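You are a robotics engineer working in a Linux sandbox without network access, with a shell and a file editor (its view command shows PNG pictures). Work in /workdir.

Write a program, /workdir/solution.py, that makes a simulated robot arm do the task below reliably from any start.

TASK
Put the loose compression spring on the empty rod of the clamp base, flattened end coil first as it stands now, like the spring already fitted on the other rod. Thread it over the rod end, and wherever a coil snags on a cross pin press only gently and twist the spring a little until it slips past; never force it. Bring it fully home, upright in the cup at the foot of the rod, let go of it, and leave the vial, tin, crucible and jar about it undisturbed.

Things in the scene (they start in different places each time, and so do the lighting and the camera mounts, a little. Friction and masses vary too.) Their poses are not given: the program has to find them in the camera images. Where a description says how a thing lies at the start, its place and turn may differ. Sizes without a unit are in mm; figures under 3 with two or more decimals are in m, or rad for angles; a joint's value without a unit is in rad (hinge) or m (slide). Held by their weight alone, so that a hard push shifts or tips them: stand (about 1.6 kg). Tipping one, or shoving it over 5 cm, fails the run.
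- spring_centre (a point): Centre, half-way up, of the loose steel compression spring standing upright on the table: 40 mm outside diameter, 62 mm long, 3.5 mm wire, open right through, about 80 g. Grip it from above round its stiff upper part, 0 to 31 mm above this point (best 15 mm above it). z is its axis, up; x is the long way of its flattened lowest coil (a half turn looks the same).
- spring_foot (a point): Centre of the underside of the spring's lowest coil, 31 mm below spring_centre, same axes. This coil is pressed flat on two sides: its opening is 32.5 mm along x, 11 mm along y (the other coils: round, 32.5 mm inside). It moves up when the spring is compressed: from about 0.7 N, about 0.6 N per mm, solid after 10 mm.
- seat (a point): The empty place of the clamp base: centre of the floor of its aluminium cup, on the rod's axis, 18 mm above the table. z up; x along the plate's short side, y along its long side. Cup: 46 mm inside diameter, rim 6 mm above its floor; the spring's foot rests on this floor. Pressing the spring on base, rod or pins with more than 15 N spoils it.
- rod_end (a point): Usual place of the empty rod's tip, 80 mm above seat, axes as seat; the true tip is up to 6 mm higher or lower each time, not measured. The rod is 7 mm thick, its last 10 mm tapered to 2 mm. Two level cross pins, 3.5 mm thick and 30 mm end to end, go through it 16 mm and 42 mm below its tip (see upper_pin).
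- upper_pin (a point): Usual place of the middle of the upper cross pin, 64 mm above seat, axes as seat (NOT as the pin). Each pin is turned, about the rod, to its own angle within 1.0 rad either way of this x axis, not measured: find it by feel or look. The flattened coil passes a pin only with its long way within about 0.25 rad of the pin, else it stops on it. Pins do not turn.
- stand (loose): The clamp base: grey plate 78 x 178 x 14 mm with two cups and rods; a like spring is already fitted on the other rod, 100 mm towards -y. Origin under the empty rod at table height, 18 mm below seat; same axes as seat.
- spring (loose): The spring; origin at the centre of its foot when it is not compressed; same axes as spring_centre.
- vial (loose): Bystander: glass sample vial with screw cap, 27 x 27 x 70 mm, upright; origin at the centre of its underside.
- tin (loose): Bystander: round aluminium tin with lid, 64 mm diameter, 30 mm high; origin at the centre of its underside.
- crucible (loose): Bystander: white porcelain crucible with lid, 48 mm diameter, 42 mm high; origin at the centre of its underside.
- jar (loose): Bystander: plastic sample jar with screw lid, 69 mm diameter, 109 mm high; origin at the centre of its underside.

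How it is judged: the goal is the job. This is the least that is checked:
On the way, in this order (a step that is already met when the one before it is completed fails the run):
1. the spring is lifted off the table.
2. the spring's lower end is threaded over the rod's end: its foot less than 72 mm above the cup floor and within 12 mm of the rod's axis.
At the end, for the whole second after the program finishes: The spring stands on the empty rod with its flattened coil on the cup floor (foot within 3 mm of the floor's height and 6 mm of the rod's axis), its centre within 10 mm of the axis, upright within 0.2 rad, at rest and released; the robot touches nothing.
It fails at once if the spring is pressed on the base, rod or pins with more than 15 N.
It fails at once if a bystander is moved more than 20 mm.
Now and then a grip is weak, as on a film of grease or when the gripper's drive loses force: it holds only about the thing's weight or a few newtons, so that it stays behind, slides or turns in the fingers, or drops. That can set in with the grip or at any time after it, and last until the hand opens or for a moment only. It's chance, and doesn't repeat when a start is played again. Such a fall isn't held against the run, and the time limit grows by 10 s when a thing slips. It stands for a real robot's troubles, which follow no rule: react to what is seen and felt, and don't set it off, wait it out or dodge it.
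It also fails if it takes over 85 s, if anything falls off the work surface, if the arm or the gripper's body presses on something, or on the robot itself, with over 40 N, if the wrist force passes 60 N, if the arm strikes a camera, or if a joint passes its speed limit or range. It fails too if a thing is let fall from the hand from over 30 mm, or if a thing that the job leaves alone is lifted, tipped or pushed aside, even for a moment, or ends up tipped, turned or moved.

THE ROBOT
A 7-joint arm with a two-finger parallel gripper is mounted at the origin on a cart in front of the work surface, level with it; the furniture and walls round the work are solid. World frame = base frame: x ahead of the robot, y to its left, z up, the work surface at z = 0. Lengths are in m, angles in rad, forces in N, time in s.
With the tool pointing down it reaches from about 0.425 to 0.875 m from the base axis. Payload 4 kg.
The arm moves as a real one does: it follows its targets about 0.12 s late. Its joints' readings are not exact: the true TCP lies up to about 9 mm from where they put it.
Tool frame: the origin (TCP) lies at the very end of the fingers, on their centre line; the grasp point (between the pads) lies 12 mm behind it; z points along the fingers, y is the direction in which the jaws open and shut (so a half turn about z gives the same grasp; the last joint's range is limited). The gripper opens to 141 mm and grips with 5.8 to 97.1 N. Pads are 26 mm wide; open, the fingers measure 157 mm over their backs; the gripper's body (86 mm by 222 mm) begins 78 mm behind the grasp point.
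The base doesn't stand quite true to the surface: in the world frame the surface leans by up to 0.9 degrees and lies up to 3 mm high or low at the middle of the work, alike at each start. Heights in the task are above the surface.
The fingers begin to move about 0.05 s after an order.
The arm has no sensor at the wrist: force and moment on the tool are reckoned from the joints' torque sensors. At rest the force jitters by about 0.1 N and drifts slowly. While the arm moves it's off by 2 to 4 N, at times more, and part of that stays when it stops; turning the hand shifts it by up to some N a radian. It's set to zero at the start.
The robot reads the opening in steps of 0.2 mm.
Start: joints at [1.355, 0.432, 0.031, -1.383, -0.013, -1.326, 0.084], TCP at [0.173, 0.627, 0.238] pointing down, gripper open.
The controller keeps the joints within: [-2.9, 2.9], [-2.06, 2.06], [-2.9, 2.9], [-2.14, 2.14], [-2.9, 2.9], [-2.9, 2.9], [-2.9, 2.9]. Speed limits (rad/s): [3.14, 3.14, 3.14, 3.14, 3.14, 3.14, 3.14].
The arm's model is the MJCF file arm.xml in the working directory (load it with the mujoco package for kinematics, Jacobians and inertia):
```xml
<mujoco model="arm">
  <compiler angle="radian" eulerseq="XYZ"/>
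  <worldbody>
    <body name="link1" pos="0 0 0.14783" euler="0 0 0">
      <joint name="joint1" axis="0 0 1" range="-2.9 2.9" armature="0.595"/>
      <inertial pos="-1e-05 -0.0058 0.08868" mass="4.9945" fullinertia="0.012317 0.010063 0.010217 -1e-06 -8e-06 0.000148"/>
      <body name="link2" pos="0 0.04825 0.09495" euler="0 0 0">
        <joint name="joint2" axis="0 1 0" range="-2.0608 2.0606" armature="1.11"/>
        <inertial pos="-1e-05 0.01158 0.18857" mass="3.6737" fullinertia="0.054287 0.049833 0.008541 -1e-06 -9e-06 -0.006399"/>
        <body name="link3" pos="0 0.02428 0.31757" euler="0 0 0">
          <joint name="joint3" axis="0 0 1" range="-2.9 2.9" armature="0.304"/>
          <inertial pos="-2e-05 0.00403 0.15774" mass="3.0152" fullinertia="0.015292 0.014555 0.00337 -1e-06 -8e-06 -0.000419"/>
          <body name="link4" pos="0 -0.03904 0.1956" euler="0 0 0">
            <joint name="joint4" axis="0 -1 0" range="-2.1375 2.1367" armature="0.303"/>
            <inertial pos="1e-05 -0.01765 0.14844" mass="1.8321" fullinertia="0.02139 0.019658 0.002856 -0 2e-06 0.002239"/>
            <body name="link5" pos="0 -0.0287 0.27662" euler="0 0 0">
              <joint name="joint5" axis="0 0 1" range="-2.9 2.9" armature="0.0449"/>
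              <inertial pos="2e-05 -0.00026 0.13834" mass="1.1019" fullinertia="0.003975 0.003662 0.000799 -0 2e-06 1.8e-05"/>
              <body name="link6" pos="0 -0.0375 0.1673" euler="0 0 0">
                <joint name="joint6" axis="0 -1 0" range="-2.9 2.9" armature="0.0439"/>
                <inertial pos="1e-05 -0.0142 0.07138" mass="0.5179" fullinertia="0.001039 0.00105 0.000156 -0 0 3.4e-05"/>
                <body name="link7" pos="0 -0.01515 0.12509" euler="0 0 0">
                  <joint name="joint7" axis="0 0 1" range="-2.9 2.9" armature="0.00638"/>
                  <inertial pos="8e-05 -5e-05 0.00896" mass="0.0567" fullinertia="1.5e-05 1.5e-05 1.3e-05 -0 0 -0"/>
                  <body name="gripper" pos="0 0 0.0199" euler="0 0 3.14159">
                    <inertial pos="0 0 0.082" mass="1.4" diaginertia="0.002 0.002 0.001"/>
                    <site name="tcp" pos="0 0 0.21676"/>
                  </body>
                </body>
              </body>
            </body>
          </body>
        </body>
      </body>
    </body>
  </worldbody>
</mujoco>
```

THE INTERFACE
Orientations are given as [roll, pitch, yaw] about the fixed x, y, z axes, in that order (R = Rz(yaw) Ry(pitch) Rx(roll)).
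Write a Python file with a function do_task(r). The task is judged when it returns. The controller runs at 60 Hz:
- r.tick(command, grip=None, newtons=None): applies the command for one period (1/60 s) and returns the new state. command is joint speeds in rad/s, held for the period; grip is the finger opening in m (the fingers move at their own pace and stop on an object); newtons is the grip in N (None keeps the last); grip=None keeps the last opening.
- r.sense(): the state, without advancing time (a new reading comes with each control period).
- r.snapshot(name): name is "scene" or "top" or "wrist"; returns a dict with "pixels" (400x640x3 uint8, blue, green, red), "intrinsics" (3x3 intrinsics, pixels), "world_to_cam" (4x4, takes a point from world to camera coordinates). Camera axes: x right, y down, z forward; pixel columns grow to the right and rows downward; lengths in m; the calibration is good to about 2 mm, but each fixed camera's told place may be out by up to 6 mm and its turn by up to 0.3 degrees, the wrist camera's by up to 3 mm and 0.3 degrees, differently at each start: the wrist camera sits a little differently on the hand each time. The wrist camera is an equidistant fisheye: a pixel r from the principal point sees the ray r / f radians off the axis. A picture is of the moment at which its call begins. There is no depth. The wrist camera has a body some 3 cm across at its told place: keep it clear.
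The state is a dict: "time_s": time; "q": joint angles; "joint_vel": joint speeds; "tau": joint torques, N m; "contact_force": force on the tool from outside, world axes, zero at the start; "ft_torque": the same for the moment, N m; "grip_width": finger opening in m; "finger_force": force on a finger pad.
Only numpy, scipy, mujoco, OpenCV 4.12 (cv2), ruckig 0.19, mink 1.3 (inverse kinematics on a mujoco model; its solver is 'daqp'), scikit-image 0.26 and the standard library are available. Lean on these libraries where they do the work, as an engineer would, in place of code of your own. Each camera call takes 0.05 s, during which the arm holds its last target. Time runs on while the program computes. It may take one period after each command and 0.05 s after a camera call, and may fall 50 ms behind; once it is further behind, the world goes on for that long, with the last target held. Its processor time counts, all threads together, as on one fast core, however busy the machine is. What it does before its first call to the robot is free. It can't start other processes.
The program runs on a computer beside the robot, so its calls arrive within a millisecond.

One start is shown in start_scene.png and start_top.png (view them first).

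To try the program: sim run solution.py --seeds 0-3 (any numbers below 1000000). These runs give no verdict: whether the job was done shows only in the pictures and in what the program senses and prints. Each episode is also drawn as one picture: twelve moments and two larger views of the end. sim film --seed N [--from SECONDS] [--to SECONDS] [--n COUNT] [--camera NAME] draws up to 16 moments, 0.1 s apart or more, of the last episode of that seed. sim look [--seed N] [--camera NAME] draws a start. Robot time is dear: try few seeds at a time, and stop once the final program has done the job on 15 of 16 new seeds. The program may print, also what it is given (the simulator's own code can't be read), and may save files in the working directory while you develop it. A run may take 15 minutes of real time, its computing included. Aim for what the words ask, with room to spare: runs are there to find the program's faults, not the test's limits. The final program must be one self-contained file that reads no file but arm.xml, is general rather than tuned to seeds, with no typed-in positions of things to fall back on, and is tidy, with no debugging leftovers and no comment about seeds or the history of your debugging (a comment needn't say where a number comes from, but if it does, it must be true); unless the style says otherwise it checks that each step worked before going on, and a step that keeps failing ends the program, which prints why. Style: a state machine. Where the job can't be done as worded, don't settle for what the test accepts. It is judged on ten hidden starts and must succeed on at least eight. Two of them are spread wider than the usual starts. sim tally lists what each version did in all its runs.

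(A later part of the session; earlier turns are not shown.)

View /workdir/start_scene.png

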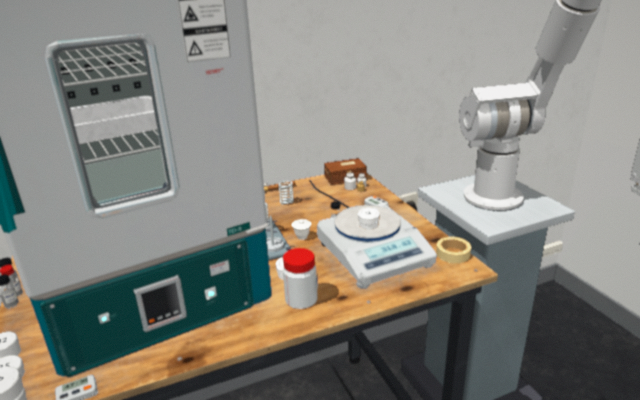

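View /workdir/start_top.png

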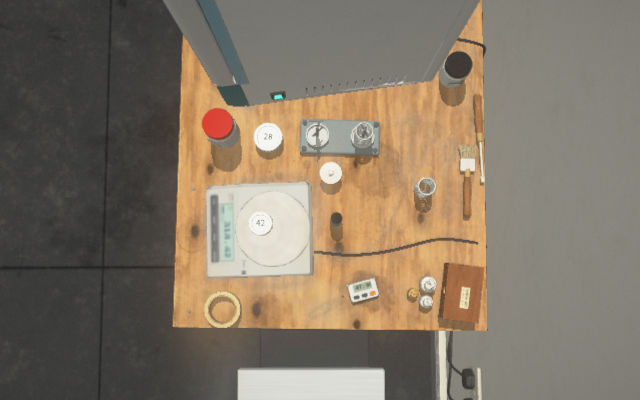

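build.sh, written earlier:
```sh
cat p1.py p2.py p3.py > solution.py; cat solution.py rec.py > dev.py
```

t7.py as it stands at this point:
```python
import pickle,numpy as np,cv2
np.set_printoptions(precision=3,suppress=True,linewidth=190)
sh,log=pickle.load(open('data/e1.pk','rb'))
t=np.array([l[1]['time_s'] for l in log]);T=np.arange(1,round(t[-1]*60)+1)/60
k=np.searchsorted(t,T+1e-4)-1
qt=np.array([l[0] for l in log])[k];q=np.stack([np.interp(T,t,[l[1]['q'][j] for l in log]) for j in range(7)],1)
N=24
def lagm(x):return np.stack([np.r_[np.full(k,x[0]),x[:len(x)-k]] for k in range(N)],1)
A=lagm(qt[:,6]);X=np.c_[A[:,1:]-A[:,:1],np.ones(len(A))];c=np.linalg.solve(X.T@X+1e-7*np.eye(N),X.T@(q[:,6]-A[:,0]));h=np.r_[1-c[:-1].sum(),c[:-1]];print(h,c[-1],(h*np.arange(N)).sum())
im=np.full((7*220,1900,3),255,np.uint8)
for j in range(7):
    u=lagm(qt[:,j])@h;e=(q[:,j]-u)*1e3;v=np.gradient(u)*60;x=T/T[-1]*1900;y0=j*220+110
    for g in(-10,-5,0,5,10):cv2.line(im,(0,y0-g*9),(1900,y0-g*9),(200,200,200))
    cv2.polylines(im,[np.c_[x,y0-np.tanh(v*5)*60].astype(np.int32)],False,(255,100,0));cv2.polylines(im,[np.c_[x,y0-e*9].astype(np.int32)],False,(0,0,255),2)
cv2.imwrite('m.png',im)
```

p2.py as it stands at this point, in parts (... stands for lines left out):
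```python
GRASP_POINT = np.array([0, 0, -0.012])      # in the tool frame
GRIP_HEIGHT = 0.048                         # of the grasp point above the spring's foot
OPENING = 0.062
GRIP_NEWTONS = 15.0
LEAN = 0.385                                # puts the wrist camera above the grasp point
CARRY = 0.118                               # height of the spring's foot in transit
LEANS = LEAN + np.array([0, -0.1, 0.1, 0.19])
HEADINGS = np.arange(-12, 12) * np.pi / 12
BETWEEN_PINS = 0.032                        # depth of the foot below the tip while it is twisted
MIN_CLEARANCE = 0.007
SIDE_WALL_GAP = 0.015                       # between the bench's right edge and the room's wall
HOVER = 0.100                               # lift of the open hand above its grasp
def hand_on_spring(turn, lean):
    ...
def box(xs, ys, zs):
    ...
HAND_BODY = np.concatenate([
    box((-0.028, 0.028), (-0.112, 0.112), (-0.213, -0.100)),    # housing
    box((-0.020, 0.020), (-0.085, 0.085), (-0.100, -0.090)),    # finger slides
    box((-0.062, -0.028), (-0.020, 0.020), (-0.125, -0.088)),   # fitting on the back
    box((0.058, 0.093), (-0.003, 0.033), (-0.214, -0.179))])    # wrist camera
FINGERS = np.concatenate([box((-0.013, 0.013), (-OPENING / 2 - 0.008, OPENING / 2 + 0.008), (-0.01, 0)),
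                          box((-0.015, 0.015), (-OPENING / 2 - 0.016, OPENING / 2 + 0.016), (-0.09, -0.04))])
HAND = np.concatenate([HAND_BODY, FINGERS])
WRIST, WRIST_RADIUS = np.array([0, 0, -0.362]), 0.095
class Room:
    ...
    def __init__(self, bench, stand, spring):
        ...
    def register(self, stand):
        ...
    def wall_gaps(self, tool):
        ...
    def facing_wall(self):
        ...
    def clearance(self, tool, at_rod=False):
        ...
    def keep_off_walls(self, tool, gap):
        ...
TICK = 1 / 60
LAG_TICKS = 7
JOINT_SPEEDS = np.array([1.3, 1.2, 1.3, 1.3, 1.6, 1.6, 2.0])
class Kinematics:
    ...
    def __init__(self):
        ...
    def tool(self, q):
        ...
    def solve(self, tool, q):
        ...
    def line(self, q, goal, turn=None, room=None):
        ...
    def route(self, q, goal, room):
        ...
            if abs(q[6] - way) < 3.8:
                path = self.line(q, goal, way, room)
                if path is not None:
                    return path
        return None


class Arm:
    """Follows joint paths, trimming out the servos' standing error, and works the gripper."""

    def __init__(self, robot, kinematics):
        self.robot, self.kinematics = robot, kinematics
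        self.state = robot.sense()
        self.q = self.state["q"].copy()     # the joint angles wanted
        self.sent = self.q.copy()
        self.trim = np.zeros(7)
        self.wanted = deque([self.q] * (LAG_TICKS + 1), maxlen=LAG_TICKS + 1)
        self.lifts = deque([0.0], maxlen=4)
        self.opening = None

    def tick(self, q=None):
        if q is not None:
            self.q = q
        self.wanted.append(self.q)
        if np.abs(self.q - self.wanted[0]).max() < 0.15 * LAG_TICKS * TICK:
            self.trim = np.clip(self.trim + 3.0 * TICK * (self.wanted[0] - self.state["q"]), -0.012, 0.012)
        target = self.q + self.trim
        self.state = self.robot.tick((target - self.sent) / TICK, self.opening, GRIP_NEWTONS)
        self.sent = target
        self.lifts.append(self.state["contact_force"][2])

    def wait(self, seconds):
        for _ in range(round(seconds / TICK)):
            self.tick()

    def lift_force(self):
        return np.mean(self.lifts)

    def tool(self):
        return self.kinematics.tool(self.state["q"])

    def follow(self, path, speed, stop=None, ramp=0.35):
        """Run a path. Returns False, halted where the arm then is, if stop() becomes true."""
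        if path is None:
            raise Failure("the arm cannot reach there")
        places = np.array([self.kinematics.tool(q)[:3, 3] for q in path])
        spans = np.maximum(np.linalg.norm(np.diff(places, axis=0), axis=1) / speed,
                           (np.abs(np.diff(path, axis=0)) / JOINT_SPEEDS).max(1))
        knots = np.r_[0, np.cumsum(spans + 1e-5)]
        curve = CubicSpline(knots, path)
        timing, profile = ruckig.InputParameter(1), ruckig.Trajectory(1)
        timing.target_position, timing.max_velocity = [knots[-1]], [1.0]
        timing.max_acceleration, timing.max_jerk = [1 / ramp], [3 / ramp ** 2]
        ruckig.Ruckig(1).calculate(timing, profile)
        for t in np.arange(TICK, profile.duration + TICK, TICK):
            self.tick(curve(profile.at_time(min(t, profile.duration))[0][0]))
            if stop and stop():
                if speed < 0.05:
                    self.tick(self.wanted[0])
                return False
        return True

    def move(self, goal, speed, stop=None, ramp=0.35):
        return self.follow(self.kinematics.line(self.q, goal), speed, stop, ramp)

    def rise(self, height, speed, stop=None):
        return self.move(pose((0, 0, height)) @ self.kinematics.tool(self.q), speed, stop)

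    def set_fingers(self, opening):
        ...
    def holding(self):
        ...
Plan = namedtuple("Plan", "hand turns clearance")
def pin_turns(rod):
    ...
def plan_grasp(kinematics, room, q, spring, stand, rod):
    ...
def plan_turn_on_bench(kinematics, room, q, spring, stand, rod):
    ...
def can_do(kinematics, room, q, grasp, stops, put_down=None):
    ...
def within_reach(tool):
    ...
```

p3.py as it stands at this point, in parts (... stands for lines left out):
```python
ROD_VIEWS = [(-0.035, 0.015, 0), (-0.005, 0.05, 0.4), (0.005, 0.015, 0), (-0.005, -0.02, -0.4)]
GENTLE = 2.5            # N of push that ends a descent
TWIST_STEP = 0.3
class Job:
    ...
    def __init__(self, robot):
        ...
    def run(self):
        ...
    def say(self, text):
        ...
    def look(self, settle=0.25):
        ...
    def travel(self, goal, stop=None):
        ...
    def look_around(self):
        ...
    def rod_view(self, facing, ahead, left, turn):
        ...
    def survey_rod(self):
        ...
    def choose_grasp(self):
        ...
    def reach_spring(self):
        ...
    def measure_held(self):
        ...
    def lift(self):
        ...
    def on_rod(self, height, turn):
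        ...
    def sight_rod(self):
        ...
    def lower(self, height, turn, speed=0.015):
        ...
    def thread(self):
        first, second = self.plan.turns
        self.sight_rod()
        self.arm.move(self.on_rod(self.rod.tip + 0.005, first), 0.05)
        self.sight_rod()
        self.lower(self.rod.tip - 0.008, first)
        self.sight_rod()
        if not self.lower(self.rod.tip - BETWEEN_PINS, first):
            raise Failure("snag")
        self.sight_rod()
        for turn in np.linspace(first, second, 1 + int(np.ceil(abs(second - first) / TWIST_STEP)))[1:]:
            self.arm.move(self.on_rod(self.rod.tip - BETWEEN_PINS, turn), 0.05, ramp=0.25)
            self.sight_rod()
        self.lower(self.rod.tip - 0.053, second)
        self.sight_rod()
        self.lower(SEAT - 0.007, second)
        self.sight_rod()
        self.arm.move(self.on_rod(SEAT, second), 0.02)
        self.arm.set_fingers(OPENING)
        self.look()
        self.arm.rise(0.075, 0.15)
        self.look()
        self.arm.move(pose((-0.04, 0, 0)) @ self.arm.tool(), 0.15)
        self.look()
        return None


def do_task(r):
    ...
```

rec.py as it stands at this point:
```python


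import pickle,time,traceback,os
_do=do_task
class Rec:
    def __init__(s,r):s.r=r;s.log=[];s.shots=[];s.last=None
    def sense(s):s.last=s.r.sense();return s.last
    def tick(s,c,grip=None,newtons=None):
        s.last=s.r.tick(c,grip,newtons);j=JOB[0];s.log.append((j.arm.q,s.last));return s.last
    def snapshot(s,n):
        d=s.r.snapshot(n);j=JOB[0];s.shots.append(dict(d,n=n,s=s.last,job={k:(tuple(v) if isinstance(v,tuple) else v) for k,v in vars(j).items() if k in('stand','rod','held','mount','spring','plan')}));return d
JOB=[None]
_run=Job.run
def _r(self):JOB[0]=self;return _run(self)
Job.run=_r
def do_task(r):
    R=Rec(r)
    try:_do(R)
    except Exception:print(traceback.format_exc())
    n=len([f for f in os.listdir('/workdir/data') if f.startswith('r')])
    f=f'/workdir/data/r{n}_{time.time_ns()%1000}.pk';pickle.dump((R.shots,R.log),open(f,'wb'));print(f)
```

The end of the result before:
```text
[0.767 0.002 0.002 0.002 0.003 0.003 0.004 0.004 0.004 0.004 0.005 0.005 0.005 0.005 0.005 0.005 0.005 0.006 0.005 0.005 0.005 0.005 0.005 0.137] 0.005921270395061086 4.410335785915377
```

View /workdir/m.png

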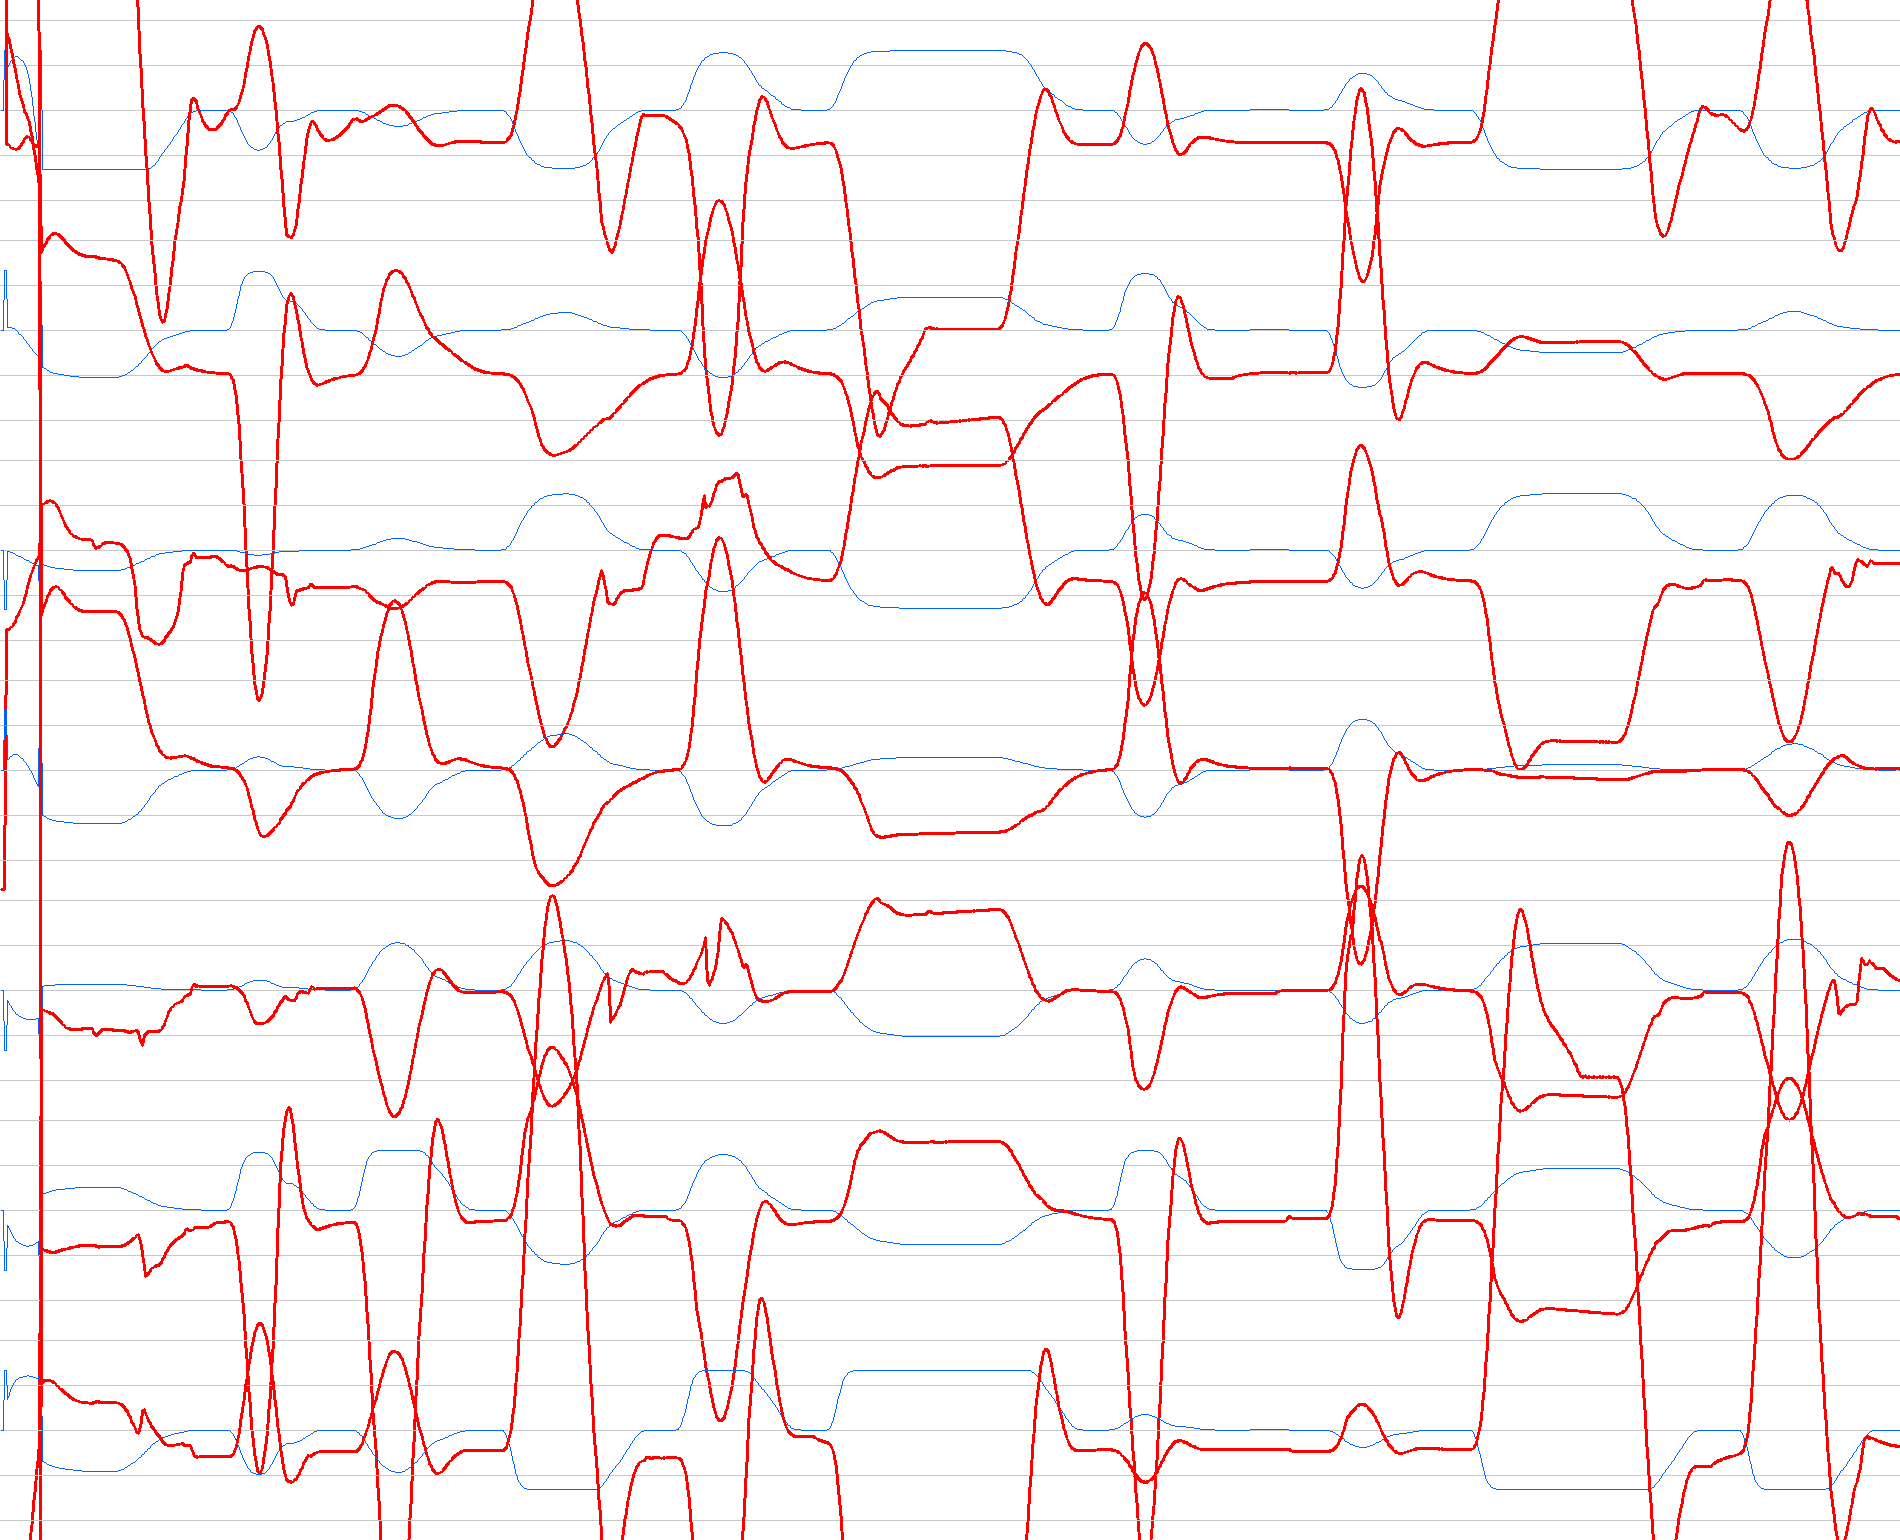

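```bash
cd /workdir; sed -i 's/k=np.searchsorted(t,T+1e-4)-1/k=np.maximum(np.searchsorted(t,T+1e-4)-1,0)/; s/1e-7\*np/1e-5*np/' t7.py; python t7.py
```

View /workdir/m.png

```text
[-0.356  0.279  0.311  0.225  0.11   0.018 -0.025 -0.018  0.026  0.088  0.135  0.145  0.118  0.057 -0.027 -0.114 -0.172 -0.165 -0.07   0.101  0.29   0.376  0.185 -0.518] -0.002656843201652577 6.806888762270318
```

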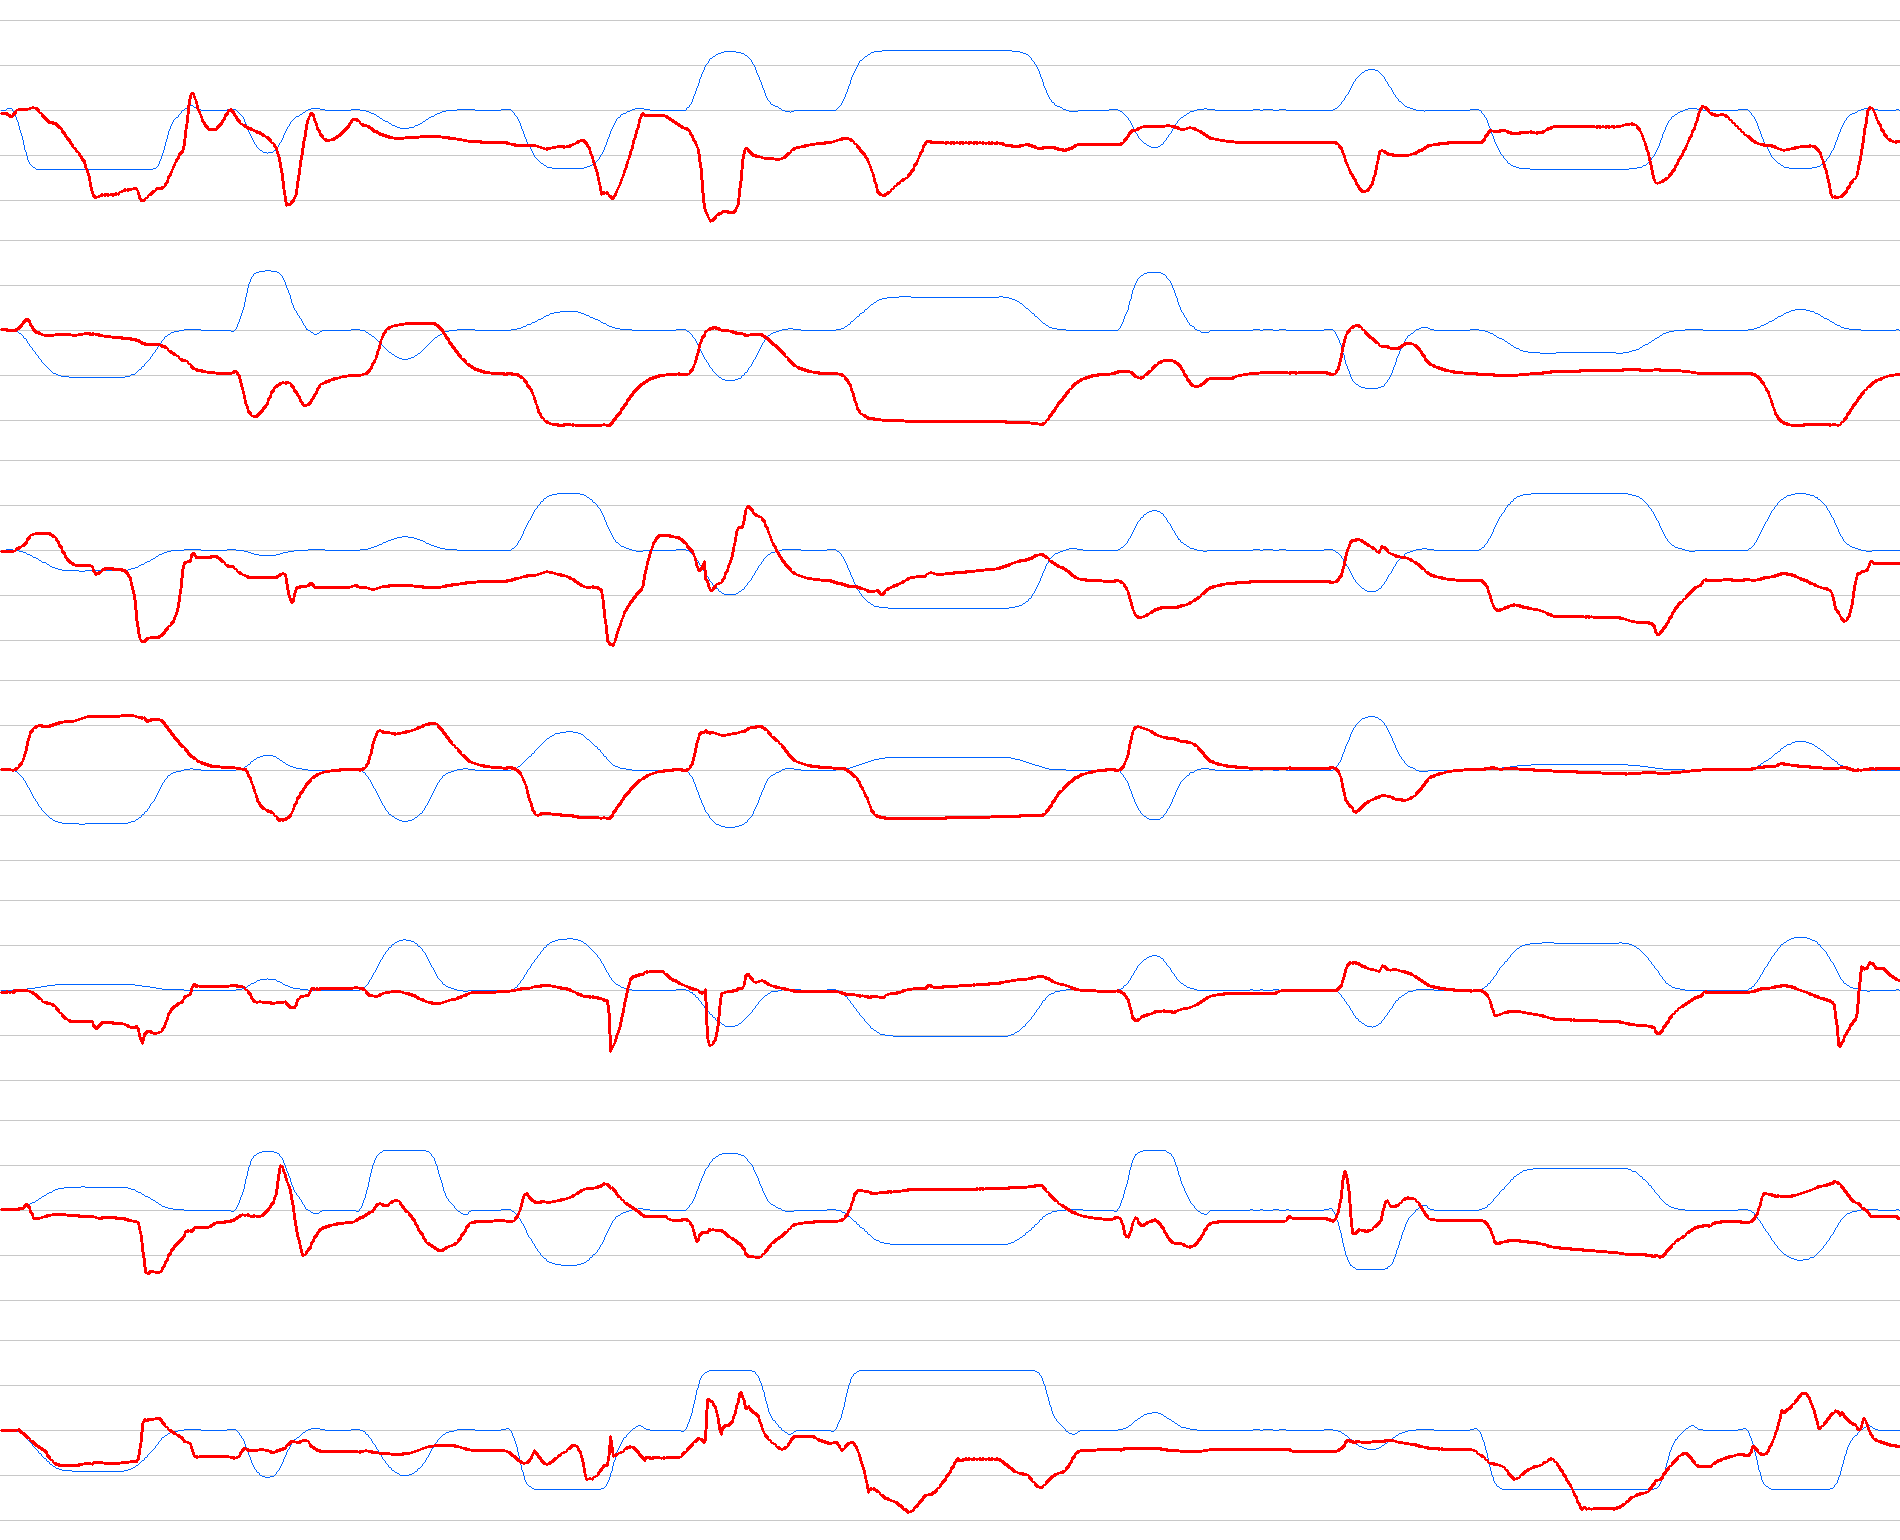

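```bash
cd /workdir; cat > t8.py <<'E'
import pickle,numpy as np,cv2,sys
from collections import deque
from scipy.signal import lfilter
sh,log=pickle.load(open(sys.argv[1],'rb'));t0,t1=float(sys.argv[2]),float(sys.argv[3])
if len(log[0])==2:
  trim=np.zeros(7);w=deque([log[0][0]]*8,maxlen=8);sent=[];prev=log[0][1]['q']
  for q,s in log:
    w.append(q)
    if abs(q-w[0]).max()<.15*7/60:trim=np.clip(trim+3/60*(w[0]-prev),-.012,.012)
    sent.append(q+trim);prev=s['q']
else: sent=[l[2] for l in log]
t=np.array([l[1]['time_s'] for l in log]);T=np.arange(1,round(t[-1]*60)+1)/60
k=np.maximum(np.searchsorted(t,T+1e-4)-1,0)
qt=np.array(sent)[k];q=np.stack([np.interp(T,t,[l[1]['q'][j] for l in log]) for j in range(7)],1);tau=np.array([l[1]['tau'] for l in log])[k]
def filt(x,d,a):
    x0=x[0];x=np.r_[np.zeros(d),x-x0][:len(x)]
    for _ in range(2):x=lfilter([1-a],[1,-a],x)
    return x+x0
print(sorted((np.std(q[:,6]-filt(qt[:,6],d,a)),d,a) for d in range(7) for a in np.arange(0,.9,.01))[:3])
_,d,a=min((np.std(q[:,6]-filt(qt[:,6],d,a)),d,a) for d in range(7) for a in np.arange(0,.9,.01))
im=np.full((7*220,1900,3),255,np.uint8)
for j in range(7):
    u=filt(qt[:,j],d,a);e=(q[:,j]-u)*1e3;v=np.gradient(u)*60;x=(T-t0)/(t1-t0)*1900;y0=j*220+110
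    for g in(-10,-5,0,5,10):cv2.line(im,(0,y0-g*9),(1900,y0-g*9),(200,200,200))
    m=(T>t0)&(T<t1)
    cv2.polylines(im,[np.c_[x,y0-(tau[:,j]-np.median(tau[m,j]))*20].astype(np.int32)],False,(0,160,0))
    cv2.polylines(im,[np.c_[x,y0-np.tanh(v*20)*90].astype(np.int32)],False,(255,100,0));cv2.polylines(im,[np.c_[x,y0-e*9].astype(np.int32)],False,(0,0,255),2)
for s in range(int(t0)+1,int(t1)+1):cv2.putText(im,str(s),(int((s-t0)/(t1-t0)*1900),15),0,.5,(0,0,0))
cv2.imwrite('m.png',im)
E
python t8.py data/r0_773.pk 8 28
```

View /workdir/m.png

```text
[(np.float64(0.002207643313259684), 2, np.float64(0.6900000000000001)), (np.float64(0.002293113081859114), 2, np.float64(0.7000000000000001)), (np.float64(0.002351759878773656), 1, np.float64(0.73))]
```

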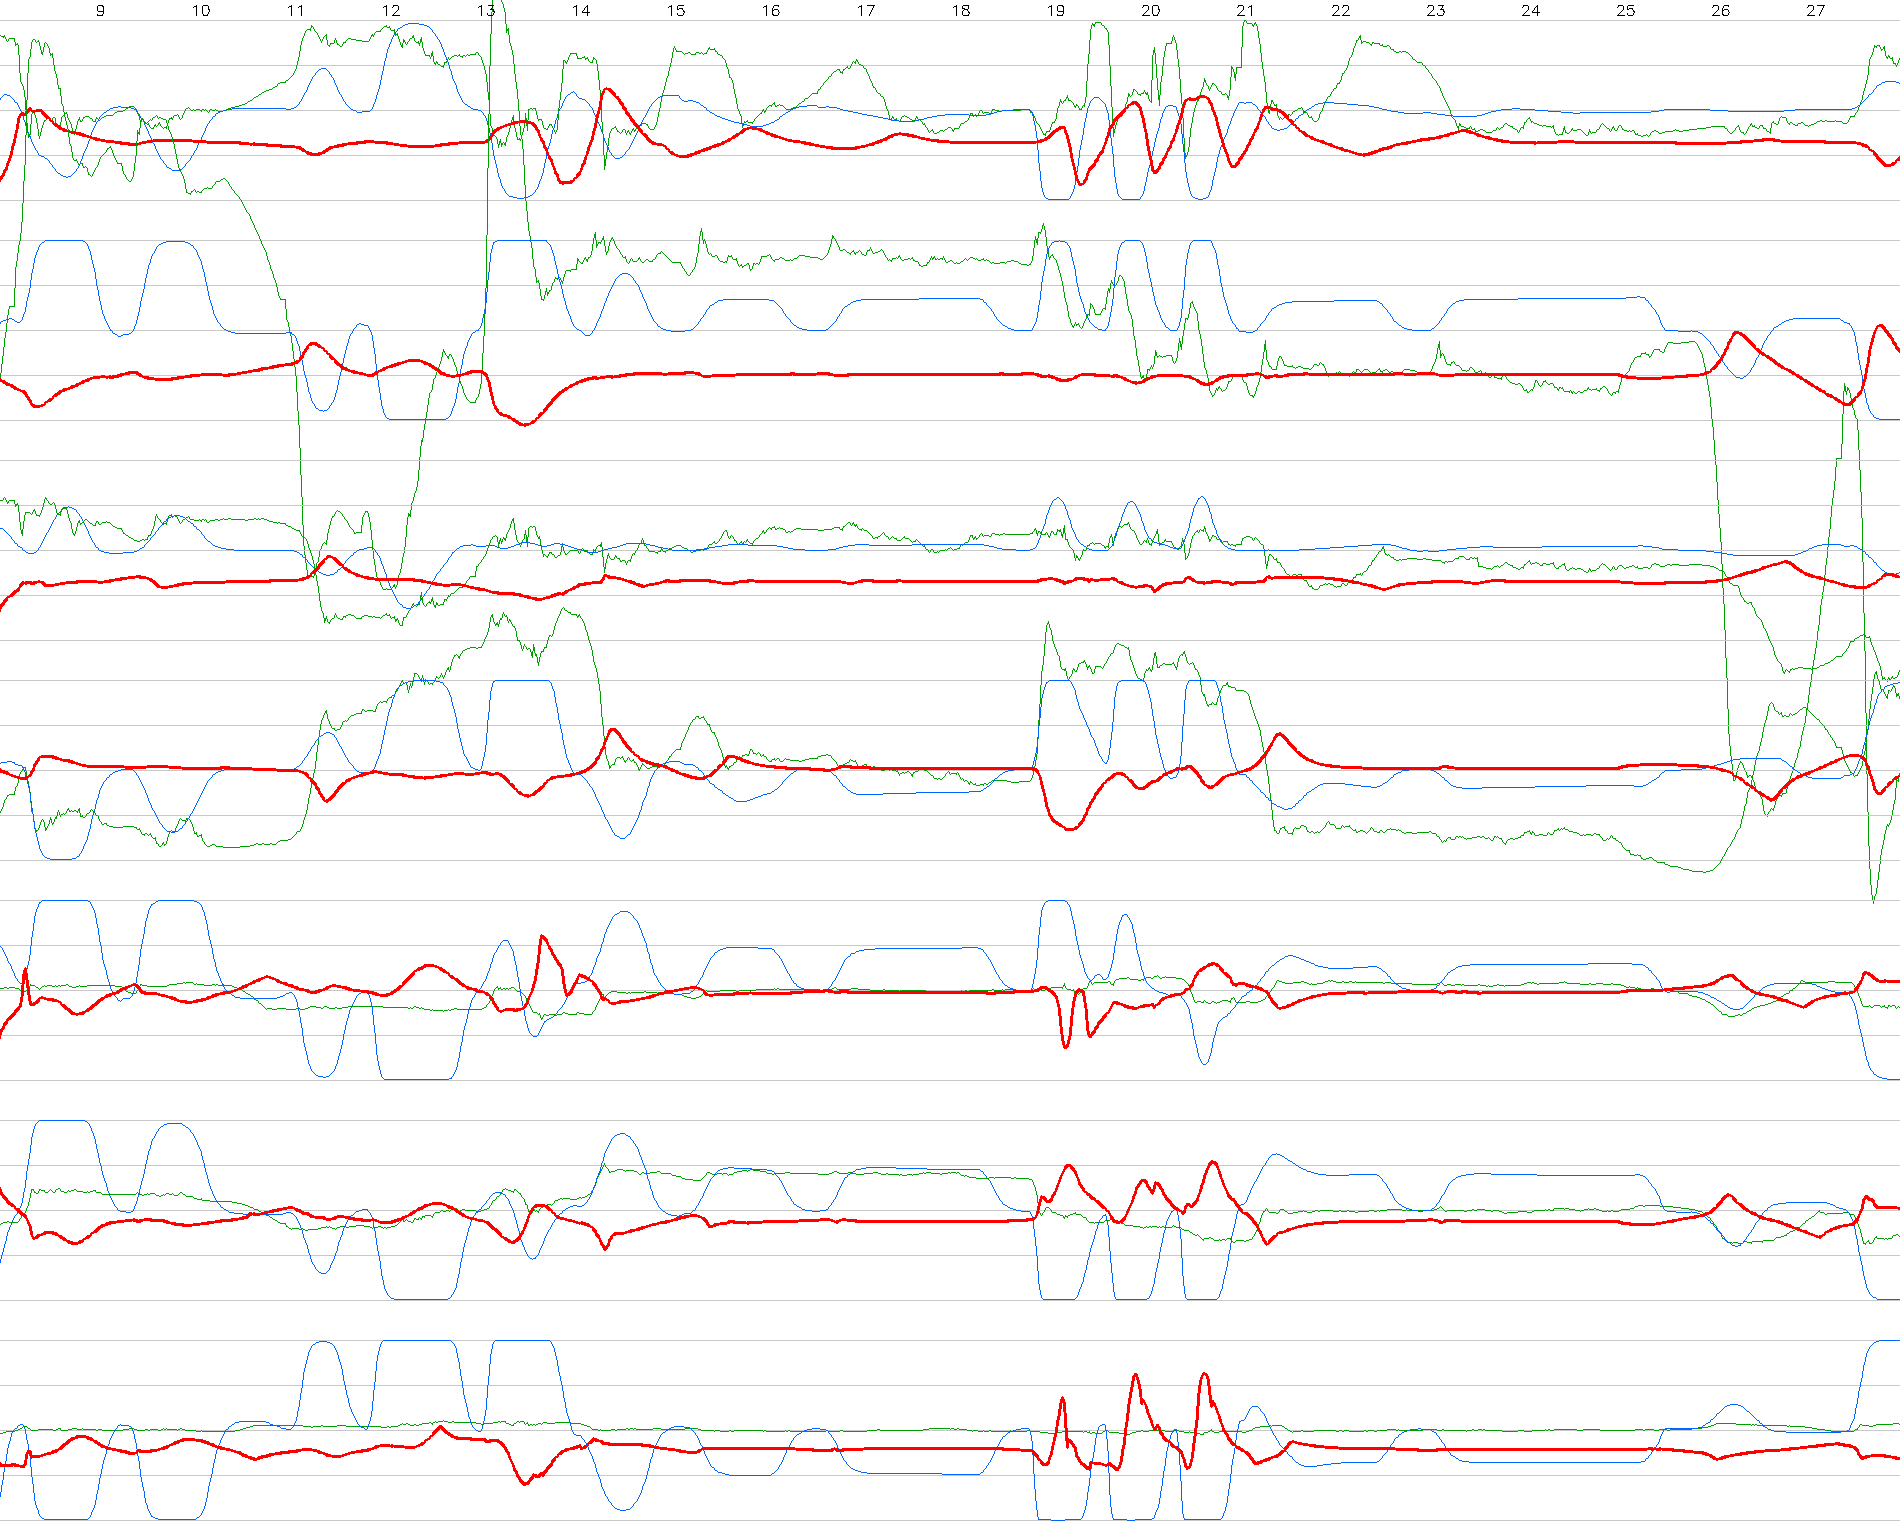

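```bash
cd /workdir; python - <<'E'
s=open('p2.py').read()
a=s.index("class Arm:");b=s.index("    def wait(self")
s=s[:a]+'''class Arm:
    """Follows joint paths, allowing for the servos' standing offset, and works the gripper."""

    def __init__(self, robot, kinematics):
        self.robot, self.kinematics = robot, kinematics
        self.state = robot.sense()
        self.q = self.state["q"].copy()                 # the joint angles wanted
        self.sent = deque([self.q] * 30, maxlen=30)     # the targets of the last half second
        self.offsets = []                               # target less reading, whenever the arm is calm
        self.offset = np.zeros(7)
        self.lifts = deque([0.0], maxlen=4)
        self.opening = None

    def tick(self, q=None):
        if q is not None:
            self.q = q
        target = self.q + self.offset
        self.state = self.robot.tick((target - self.sent[-1]) / TICK, self.opening, GRIP_NEWTONS)
        self.sent.append(target)
        self.lifts.append(self.state["contact_force"][2])
        if self.state["time_s"] > 3 and np.abs(target - self.sent[0]).max() < 0.025:
            self.offsets.append(self.sent[-1 - LAG_TICKS] - self.state["q"])

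'''+s[b:]
s=s.replace('''        places = np.array([self.kinematics.tool(q)[:3, 3] for q in path])
        spans = np.maximum(np.linalg.norm(np.diff(places, axis=0), axis=1) / speed,
                           (np.abs(np.diff(path, axis=0)) / JOINT_SPEEDS).max(1))
        knots = np.r_[0, np.cumsum(spans + 1e-5)]
        curve = CubicSpline(knots, path)
''','''        tools = [self.kinematics.tool(q) for q in path]
        spans = [max(np.linalg.norm(b[:3, 3] - a[:3, 3]) / speed, abs(wrap(heading(b) - heading(a))) / spin)
                 for a, b in itertools.pairwise(tools)]
        spans = np.maximum(spans, (np.abs(np.diff(path, axis=0)) / JOINT_SPEEDS).max(1))
        knots = np.r_[0, np.cumsum(spans + 1e-3)]
        offset = np.median(self.offsets, axis=0) if self.offsets else self.offset
        curve = CubicSpline(knots, path + np.outer(1 - knots / knots[-1], self.offset - offset))
        self.offset = offset
''').replace("def follow(self, path, speed, stop=None, ramp=0.35):","def follow(self, path, speed, stop=None, spin=2.0, ramp=0.35):")
s=s.replace("self.tick(self.wanted[0])","self.tick(self.sent[-LAG_TICKS] - self.offset)")
s=s.replace('''    def move(self, goal, speed, stop=None, ramp=0.35):
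        return self.follow(self.kinematics.line(self.q, goal), speed, stop, ramp)''','''    def move(self, goal, speed, stop=None, spin=1.0, ramp=0.35):
        return self.follow(self.kinematics.line(self.q, goal), speed, stop, spin, ramp)''')
open('p2.py','w').write(s)
s=open('p3.py').read()
s=s.replace("turn), 0.05, ramp=0.25)","turn), 0.05, spin=0.35)").replace("self.arm.move(self.on_rod(self.rod.tip + 0.005, first), 0.05)","self.arm.move(self.on_rod(self.rod.tip + 0.005, first), 0.02)")
s=s.replace("self.lower(SEAT - 0.007, second)","self.lower(SEAT - 0.005, second)")
s=s.replace("self.arm.move(pose((-0.04, 0, 0)) @ self.arm.tool(), 0.15)","self.arm.move(self.on_rod(SEAT+0.085, second)@pose((-0.035*np.cos(LEAN),0,0.035*np.sin(LEAN))), 0.15)")
open('p3.py','w').write(s)
s=open('rec.py').read()
s=s.replace("s.log.append((j.arm.q,s.last))","s.log.append((j.arm.q,s.last,j.arm.q+j.arm.offset))")
open('rec.py','w').write(s)
E
sh build.sh; sim run dev.py --seeds 15,20,23,27
```

```text
seed 15: ran (35.36 s, 0.61 s of it while the program computed)
  peaks (forces smoothed over 0.04 s; joint_speed as a share of its limit): {'wrist_N': 3.35, 'joint_speed': 0.64}
  printed:
      0.0 s  look_around
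      0.0 s  survey_rod
      3.2 s    [694.508 -55.279 -10.419] 0.82
      4.3 s    [694.431 -56.265  -9.267] 0.42
      5.3 s    [694.444 -55.709  -9.903] 0.52
      6.4 s    [694.894 -55.912 -10.087] 0.84
      6.4 s    Rod(tip=np.float64(0.09990259728643819), pins=array([-0.708,  0.441])) [0.648 0.974 0.93  0.953] [-0.646  0.124 -0.206] [ 0.03  -0.011  0.999]
      6.4 s  choose_grasp
      6.4 s    [-0.578  0.311] 0.020 lean 0.49 grasp -2.53
      6.4 s  reach_spring
      8.8 s    0.79 0.87 [-2.015  0.433 -3.176] 0.02
      9.9 s    0.82 [ 0.071  0.716 -0.015] -0.00
     11.5 s  lift
     11.6 s    held 0.69 [-1.945  0.666 -0.06 ] [0.001 0.01 ] 0.008 w 0.0388 15.0
     12.4 s    held 0.71 [-0.015  0.001 -0.182] [0.001 0.001] 0.000 w 0.0388 15.0
     13.6 s    held 0.74 [ 0.114  0.047 -0.214] [-0.002  0.   ] -0.004 w 0.0388 15.0
     15.4 s  thread
     15.7 s    rod [0.38 1.   0.93] moved [-0.194 -0.226 -0.633] foot [ -1.161  -1.345 119.828] top [-0.967 -1.182] turn -0.58 F [ 1.433 -3.165  1.665]
     17.2 s    rod [0.38 1.   0.94] moved [ 0.177 -0.28   0.033] foot [ -0.142   0.264 104.854] top [-0.137  0.243] turn -0.58 F [ 0.543 -3.77   1.961]
     18.3 s    lower True 92.2 0.8
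     18.6 s    rod [0.37 1.   0.83] moved [ 0.131 -0.183  0.094] foot [-0.103  0.334 91.813] top [-0.09  0.44] turn -0.58 F [ 0.673 -2.967  2.848]
     20.5 s    lower True 68.2 -1.4
     20.8 s    rod [0.39 1.   0.86] moved [ 0.429 -0.132 -0.333] foot [-0.522  0.08  68.282] top [-0.638  0.035] turn -0.58 F [ 1.508 -2.763  1.729]
     22.4 s    rod [0.34 1.   0.86] moved [-0.107  0.932  0.639] foot [-0.503 -1.465 66.003] top [-0.326 -1.426] turn -0.29 F [ 1.011 -2.835  1.613]
     24.0 s    rod [0.36 1.   1.  ] moved [0.178 0.646 0.814] foot [-0.062 -0.303 67.881] top [-0.166 -0.228] turn 0.01 F [ 1.042 -2.164  0.279]
     25.6 s    rod [0.23 0.91 1.  ] moved [ 0.139 -0.371  0.449] foot [-0.142  0.776 67.512] top [-0.086  0.783] turn 0.31 F [ 2.155 -0.517  0.039]
     27.3 s    lower True 47.3 1.3
     27.6 s    rod [0.25 1.   1.  ] moved [ 0.387 -0.078 -0.161] foot [-0.241  0.029 47.183] top [-0.114 -0.033] turn 0.31 F [ 1.83  -0.655  1.74 ]
     30.1 s    lower False 14.8 3.8
     30.3 s    rod [0.29 1.   1.  ] moved [ 0.457 -0.199  0.142] foot [-0.051  0.17  14.311] top [-0.033  0.152] turn 0.31 F [ 0.251 -1.465  5.694]
    /workdir/data/r4_611.pk
seed 20: ran (30.5 s, 0.55 s of it while the program computed)
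  peaks (forces smoothed over 0.04 s; joint_speed as a share of its limit): {'wrist_N': 3.81, 'joint_speed': 0.66}
  printed:
      0.0 s  look_around
      0.0 s  survey_rod
      3.5 s    [ 691.975 -171.906   -8.714] 0.86
      4.5 s    [ 692.888 -172.536   -7.534] 0.64
      5.5 s    [ 692.314 -172.     -10.52 ] 0.53
      6.6 s    [ 691.277 -172.285   -9.374] 0.86
      6.6 s    Rod(tip=np.float64(0.09675179952482695), pins=array([-0.853, -0.817])) [0.724 0.995 0.742 0.805] [ 1.882 -0.045 -0.287] [ 0.031 -0.019  0.999]
      6.6 s  choose_grasp
      6.6 s    [-0.835 -0.835] 0.025 lean 0.38 grasp 1.98
      6.6 s  reach_spring
      8.8 s    0.92 0.97 [-2.285 -1.984 -4.421] -0.03
     10.0 s    0.97 [-0.125 -0.409 -0.799] 0.00
     11.6 s  lift
     11.7 s    held 0.90 [-1.131  0.63  -0.228] [-0.     0.006] -0.002 w 0.0388 15.0
     12.5 s    held 0.90 [-0.041 -0.057  0.15 ] [0.    0.001] 0.004 w 0.0388 15.0
     13.8 s    held 0.91 [ 0.076 -0.057  0.175] [-0.003  0.001] -0.007 w 0.0388 15.0
     15.2 s  thread
     15.5 s    rod [0.55 0.81 0.75] moved [-0.086  0.644  0.591] foot [ -0.597   0.393 118.875] top [-0.407  0.246] turn -0.84 F [ 4.253 -1.536  2.045]
     17.1 s    rod [0.59 0.81 0.69] moved [ 0.141 -0.137 -0.442] foot [ -0.037   0.071 102.164] top [0.077 0.118] turn -0.84 F [ 4.849 -1.833  1.955]
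     18.3 s    lower True 89.0 -0.2
     18.5 s    rod [0.59 0.84 0.41] moved [ 0.428 -0.427 -1.137] foot [-0.289  0.36  89.877] top [-0.187  0.295] turn -0.83 F [ 4.575 -1.557  1.587]
     20.5 s    lower True 65.0 0.6
     20.8 s    rod [0.44 0.81 0.25] moved [ 0.202 -0.236 -0.35 ] foot [-0.182  0.152 65.125] top [-0.164  0.061] turn -0.83 F [ 4.719 -0.547  2.475]
     22.5 s    lower True 44.1 -1.1
     22.8 s    rod [0.42 0.21 0.53] moved [0.12  0.084 0.07 ] foot [-0.106 -0.188 43.801] top [-0.153 -0.306] turn -0.84 F [ 3.501 -1.05   1.615]
     25.1 s    lower True 13.9 1.1
     25.4 s    rod [0.42 0.73 0.57] moved [ 0.215 -0.595  0.123] foot [ 0.113  0.395 13.315] top [0.18  0.506] turn -0.83 F [ 4.048 -1.515  3.376]
    /workdir/data/r2_80.pk
seed 23: ran (38.58 s, 1.08 s of it while the program computed)
  peaks (forces smoothed over 0.04 s; joint_speed as a share of its limit): {'wrist_N': 3.35, 'joint_speed': 0.66}
  printed:
      0.0 s  look_around
      0.0 s  survey_rod
      3.3 s    [490.033 -70.675  -4.467] 0.90
      4.2 s    [489.491 -71.822  -4.345] 0.85
      5.2 s    [490.318 -70.413  -4.679] 0.82
      6.2 s    [491.284 -69.572  -5.092] 0.91
      6.2 s    Rod(tip=np.float64(0.10061002682807886), pins=array([ 0.708, -0.592])) [0.87  0.901 1.    1.   ] [ 1.767  2.48  -0.519] [ 0.026 -0.01   1.   ]
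      6.2 s  choose_grasp
      6.2 s    [ 0.668 -0.552] 0.017 lean 0.38 grasp -1.97
      6.2 s  reach_spring
      7.8 s    0.86 0.96 [-0.988 -2.331 -1.306] -0.05
      8.9 s    0.98 [-0.522  0.55  -0.001] -0.00
     10.5 s  lift
     10.6 s    held 0.88 [-1.042 -0.685 -0.35 ] [-0.     0.003] 0.004 w 0.0388 15.0
     11.4 s    held 0.88 [ 0.099 -0.011  0.044] [-0.002 -0.   ] -0.001 w 0.0388 15.0
     12.6 s    held 0.85 [ 0.017 -0.017 -0.232] [-0.001  0.   ] -0.002 w 0.0388 15.0
     15.7 s  thread
     16.0 s    rod [0.27 1.   0.92] moved [1.839 4.272 0.248] foot [ -1.5    -4.574 118.781] top [-1.379 -4.398] turn 0.66 F [-2.078  2.591 -1.139]
     17.4 s    rod [0.2 1.  0.9] moved [ 0.042 -0.12   0.473] foot [  0.037   0.299 105.161] top [0.098 0.401] turn 0.67 F [-0.565  2.881 -0.594]
     18.6 s    lower True 92.9 -0.2
     18.8 s    rod [0.21 1.   0.73] moved [ 0.08  -0.038 -0.068] foot [ 0.011  0.099 92.68 ] top [0.079 0.141] turn 0.67 F [-1.357  2.928 -0.71 ]
     20.7 s    lower True 68.9 1.5
     21.0 s    rod [0.23 0.97 1.  ] moved [ 0.192 -0.084 -0.644] foot [-0.129  0.202 69.267] top [-0.062  0.303] turn 0.67 F [-2.253  2.745  0.985]
     22.5 s    rod [0.23 1.   1.  ] moved [ 0.188  0.209 -0.084] foot [-0.11  -0.232 68.704] top [-0.056 -0.288] turn 0.42 F [-0.114  2.193 -0.217]
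     23.9 s    rod [0.25 1.   1.  ] moved [0.17  0.183 1.169] foot [-0.222 -0.248 67.444] top [-0.235 -0.272] turn 0.18 F [ 0.92   1.552 -0.483]
     25.4 s    rod [0.29 0.62 1.  ] moved [0.052 0.184 0.181] foot [-0.14  -0.071 68.438] top [-0.227  0.044] turn -0.06 F [ 1.087 -0.28   0.635]
     26.9 s    rod [0.32 0.91 0.53] moved [-0.28  -0.103  0.947] foot [ 0.372  0.024 67.682] top [ 0.449 -0.01 ] turn -0.31 F [-1.124 -1.714 -0.042]
     28.4 s    rod [0.41 0.72 1.  ] moved [-0.037  0.243 -1.684] foot [-0.043 -0.206 70.348] top [-0.203 -0.209] turn -0.55 F [-0.462 -3.008 -0.905]
     30.2 s    lower True 48.0 0.9
     30.5 s    rod [0.4  0.79 1.  ] moved [ 0.438  0.18  -1.349] foot [-0.371 -0.224 49.02 ] top [-0.325 -0.294] turn -0.55 F [-0.446 -2.318 -0.113]
     33.2 s    lower False 13.7 3.6
     33.4 s    rod [0.36 0.92 0.95] moved [ 0.467 -0.176  0.004] foot [-0.217  0.124 13.473] top [-0.108  0.057] turn -0.55 F [-1.751 -3.374  3.759]
    /workdir/data/r3_179.pk
seed 27: ran (7.95 s, 0.63 s of it while the program computed)
  peaks (forces smoothed over 0.04 s; joint_speed as a share of its limit): {'wrist_N': 3.38, 'joint_speed': 0.45}
  printed:
      0.0 s  look_around
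      0.0 s  survey_rod
      3.2 s    [689.809 -16.583 -11.171] 0.81
      4.2 s    [691.355 -15.503 -10.155] 0.54
      5.3 s    [689.806 -16.693 -10.965] 0.53
      6.4 s    [688.286 -17.788 -11.434] 0.82
      6.4 s    Rod(tip=np.float64(0.10405687849788545), pins=array([ 0.578, -0.979])) [0.677 0.958 0.914 0.945] [ 3.667 -1.848  0.056] [ 0.024 -0.006  1.   ]
      6.4 s  choose_grasp
    Stopped: no plan
    /workdir/data/r1_260.pk
seed 15 drawn, picture: /workdir/pics/film_7_15.png
seed 20 drawn, picture: /workdir/pics/film_7_20.png
seed 23 drawn, picture: /workdir/pics/film_7_23.png
seed 27 drawn, picture: /workdir/pics/film_7_27.png
4 run
```

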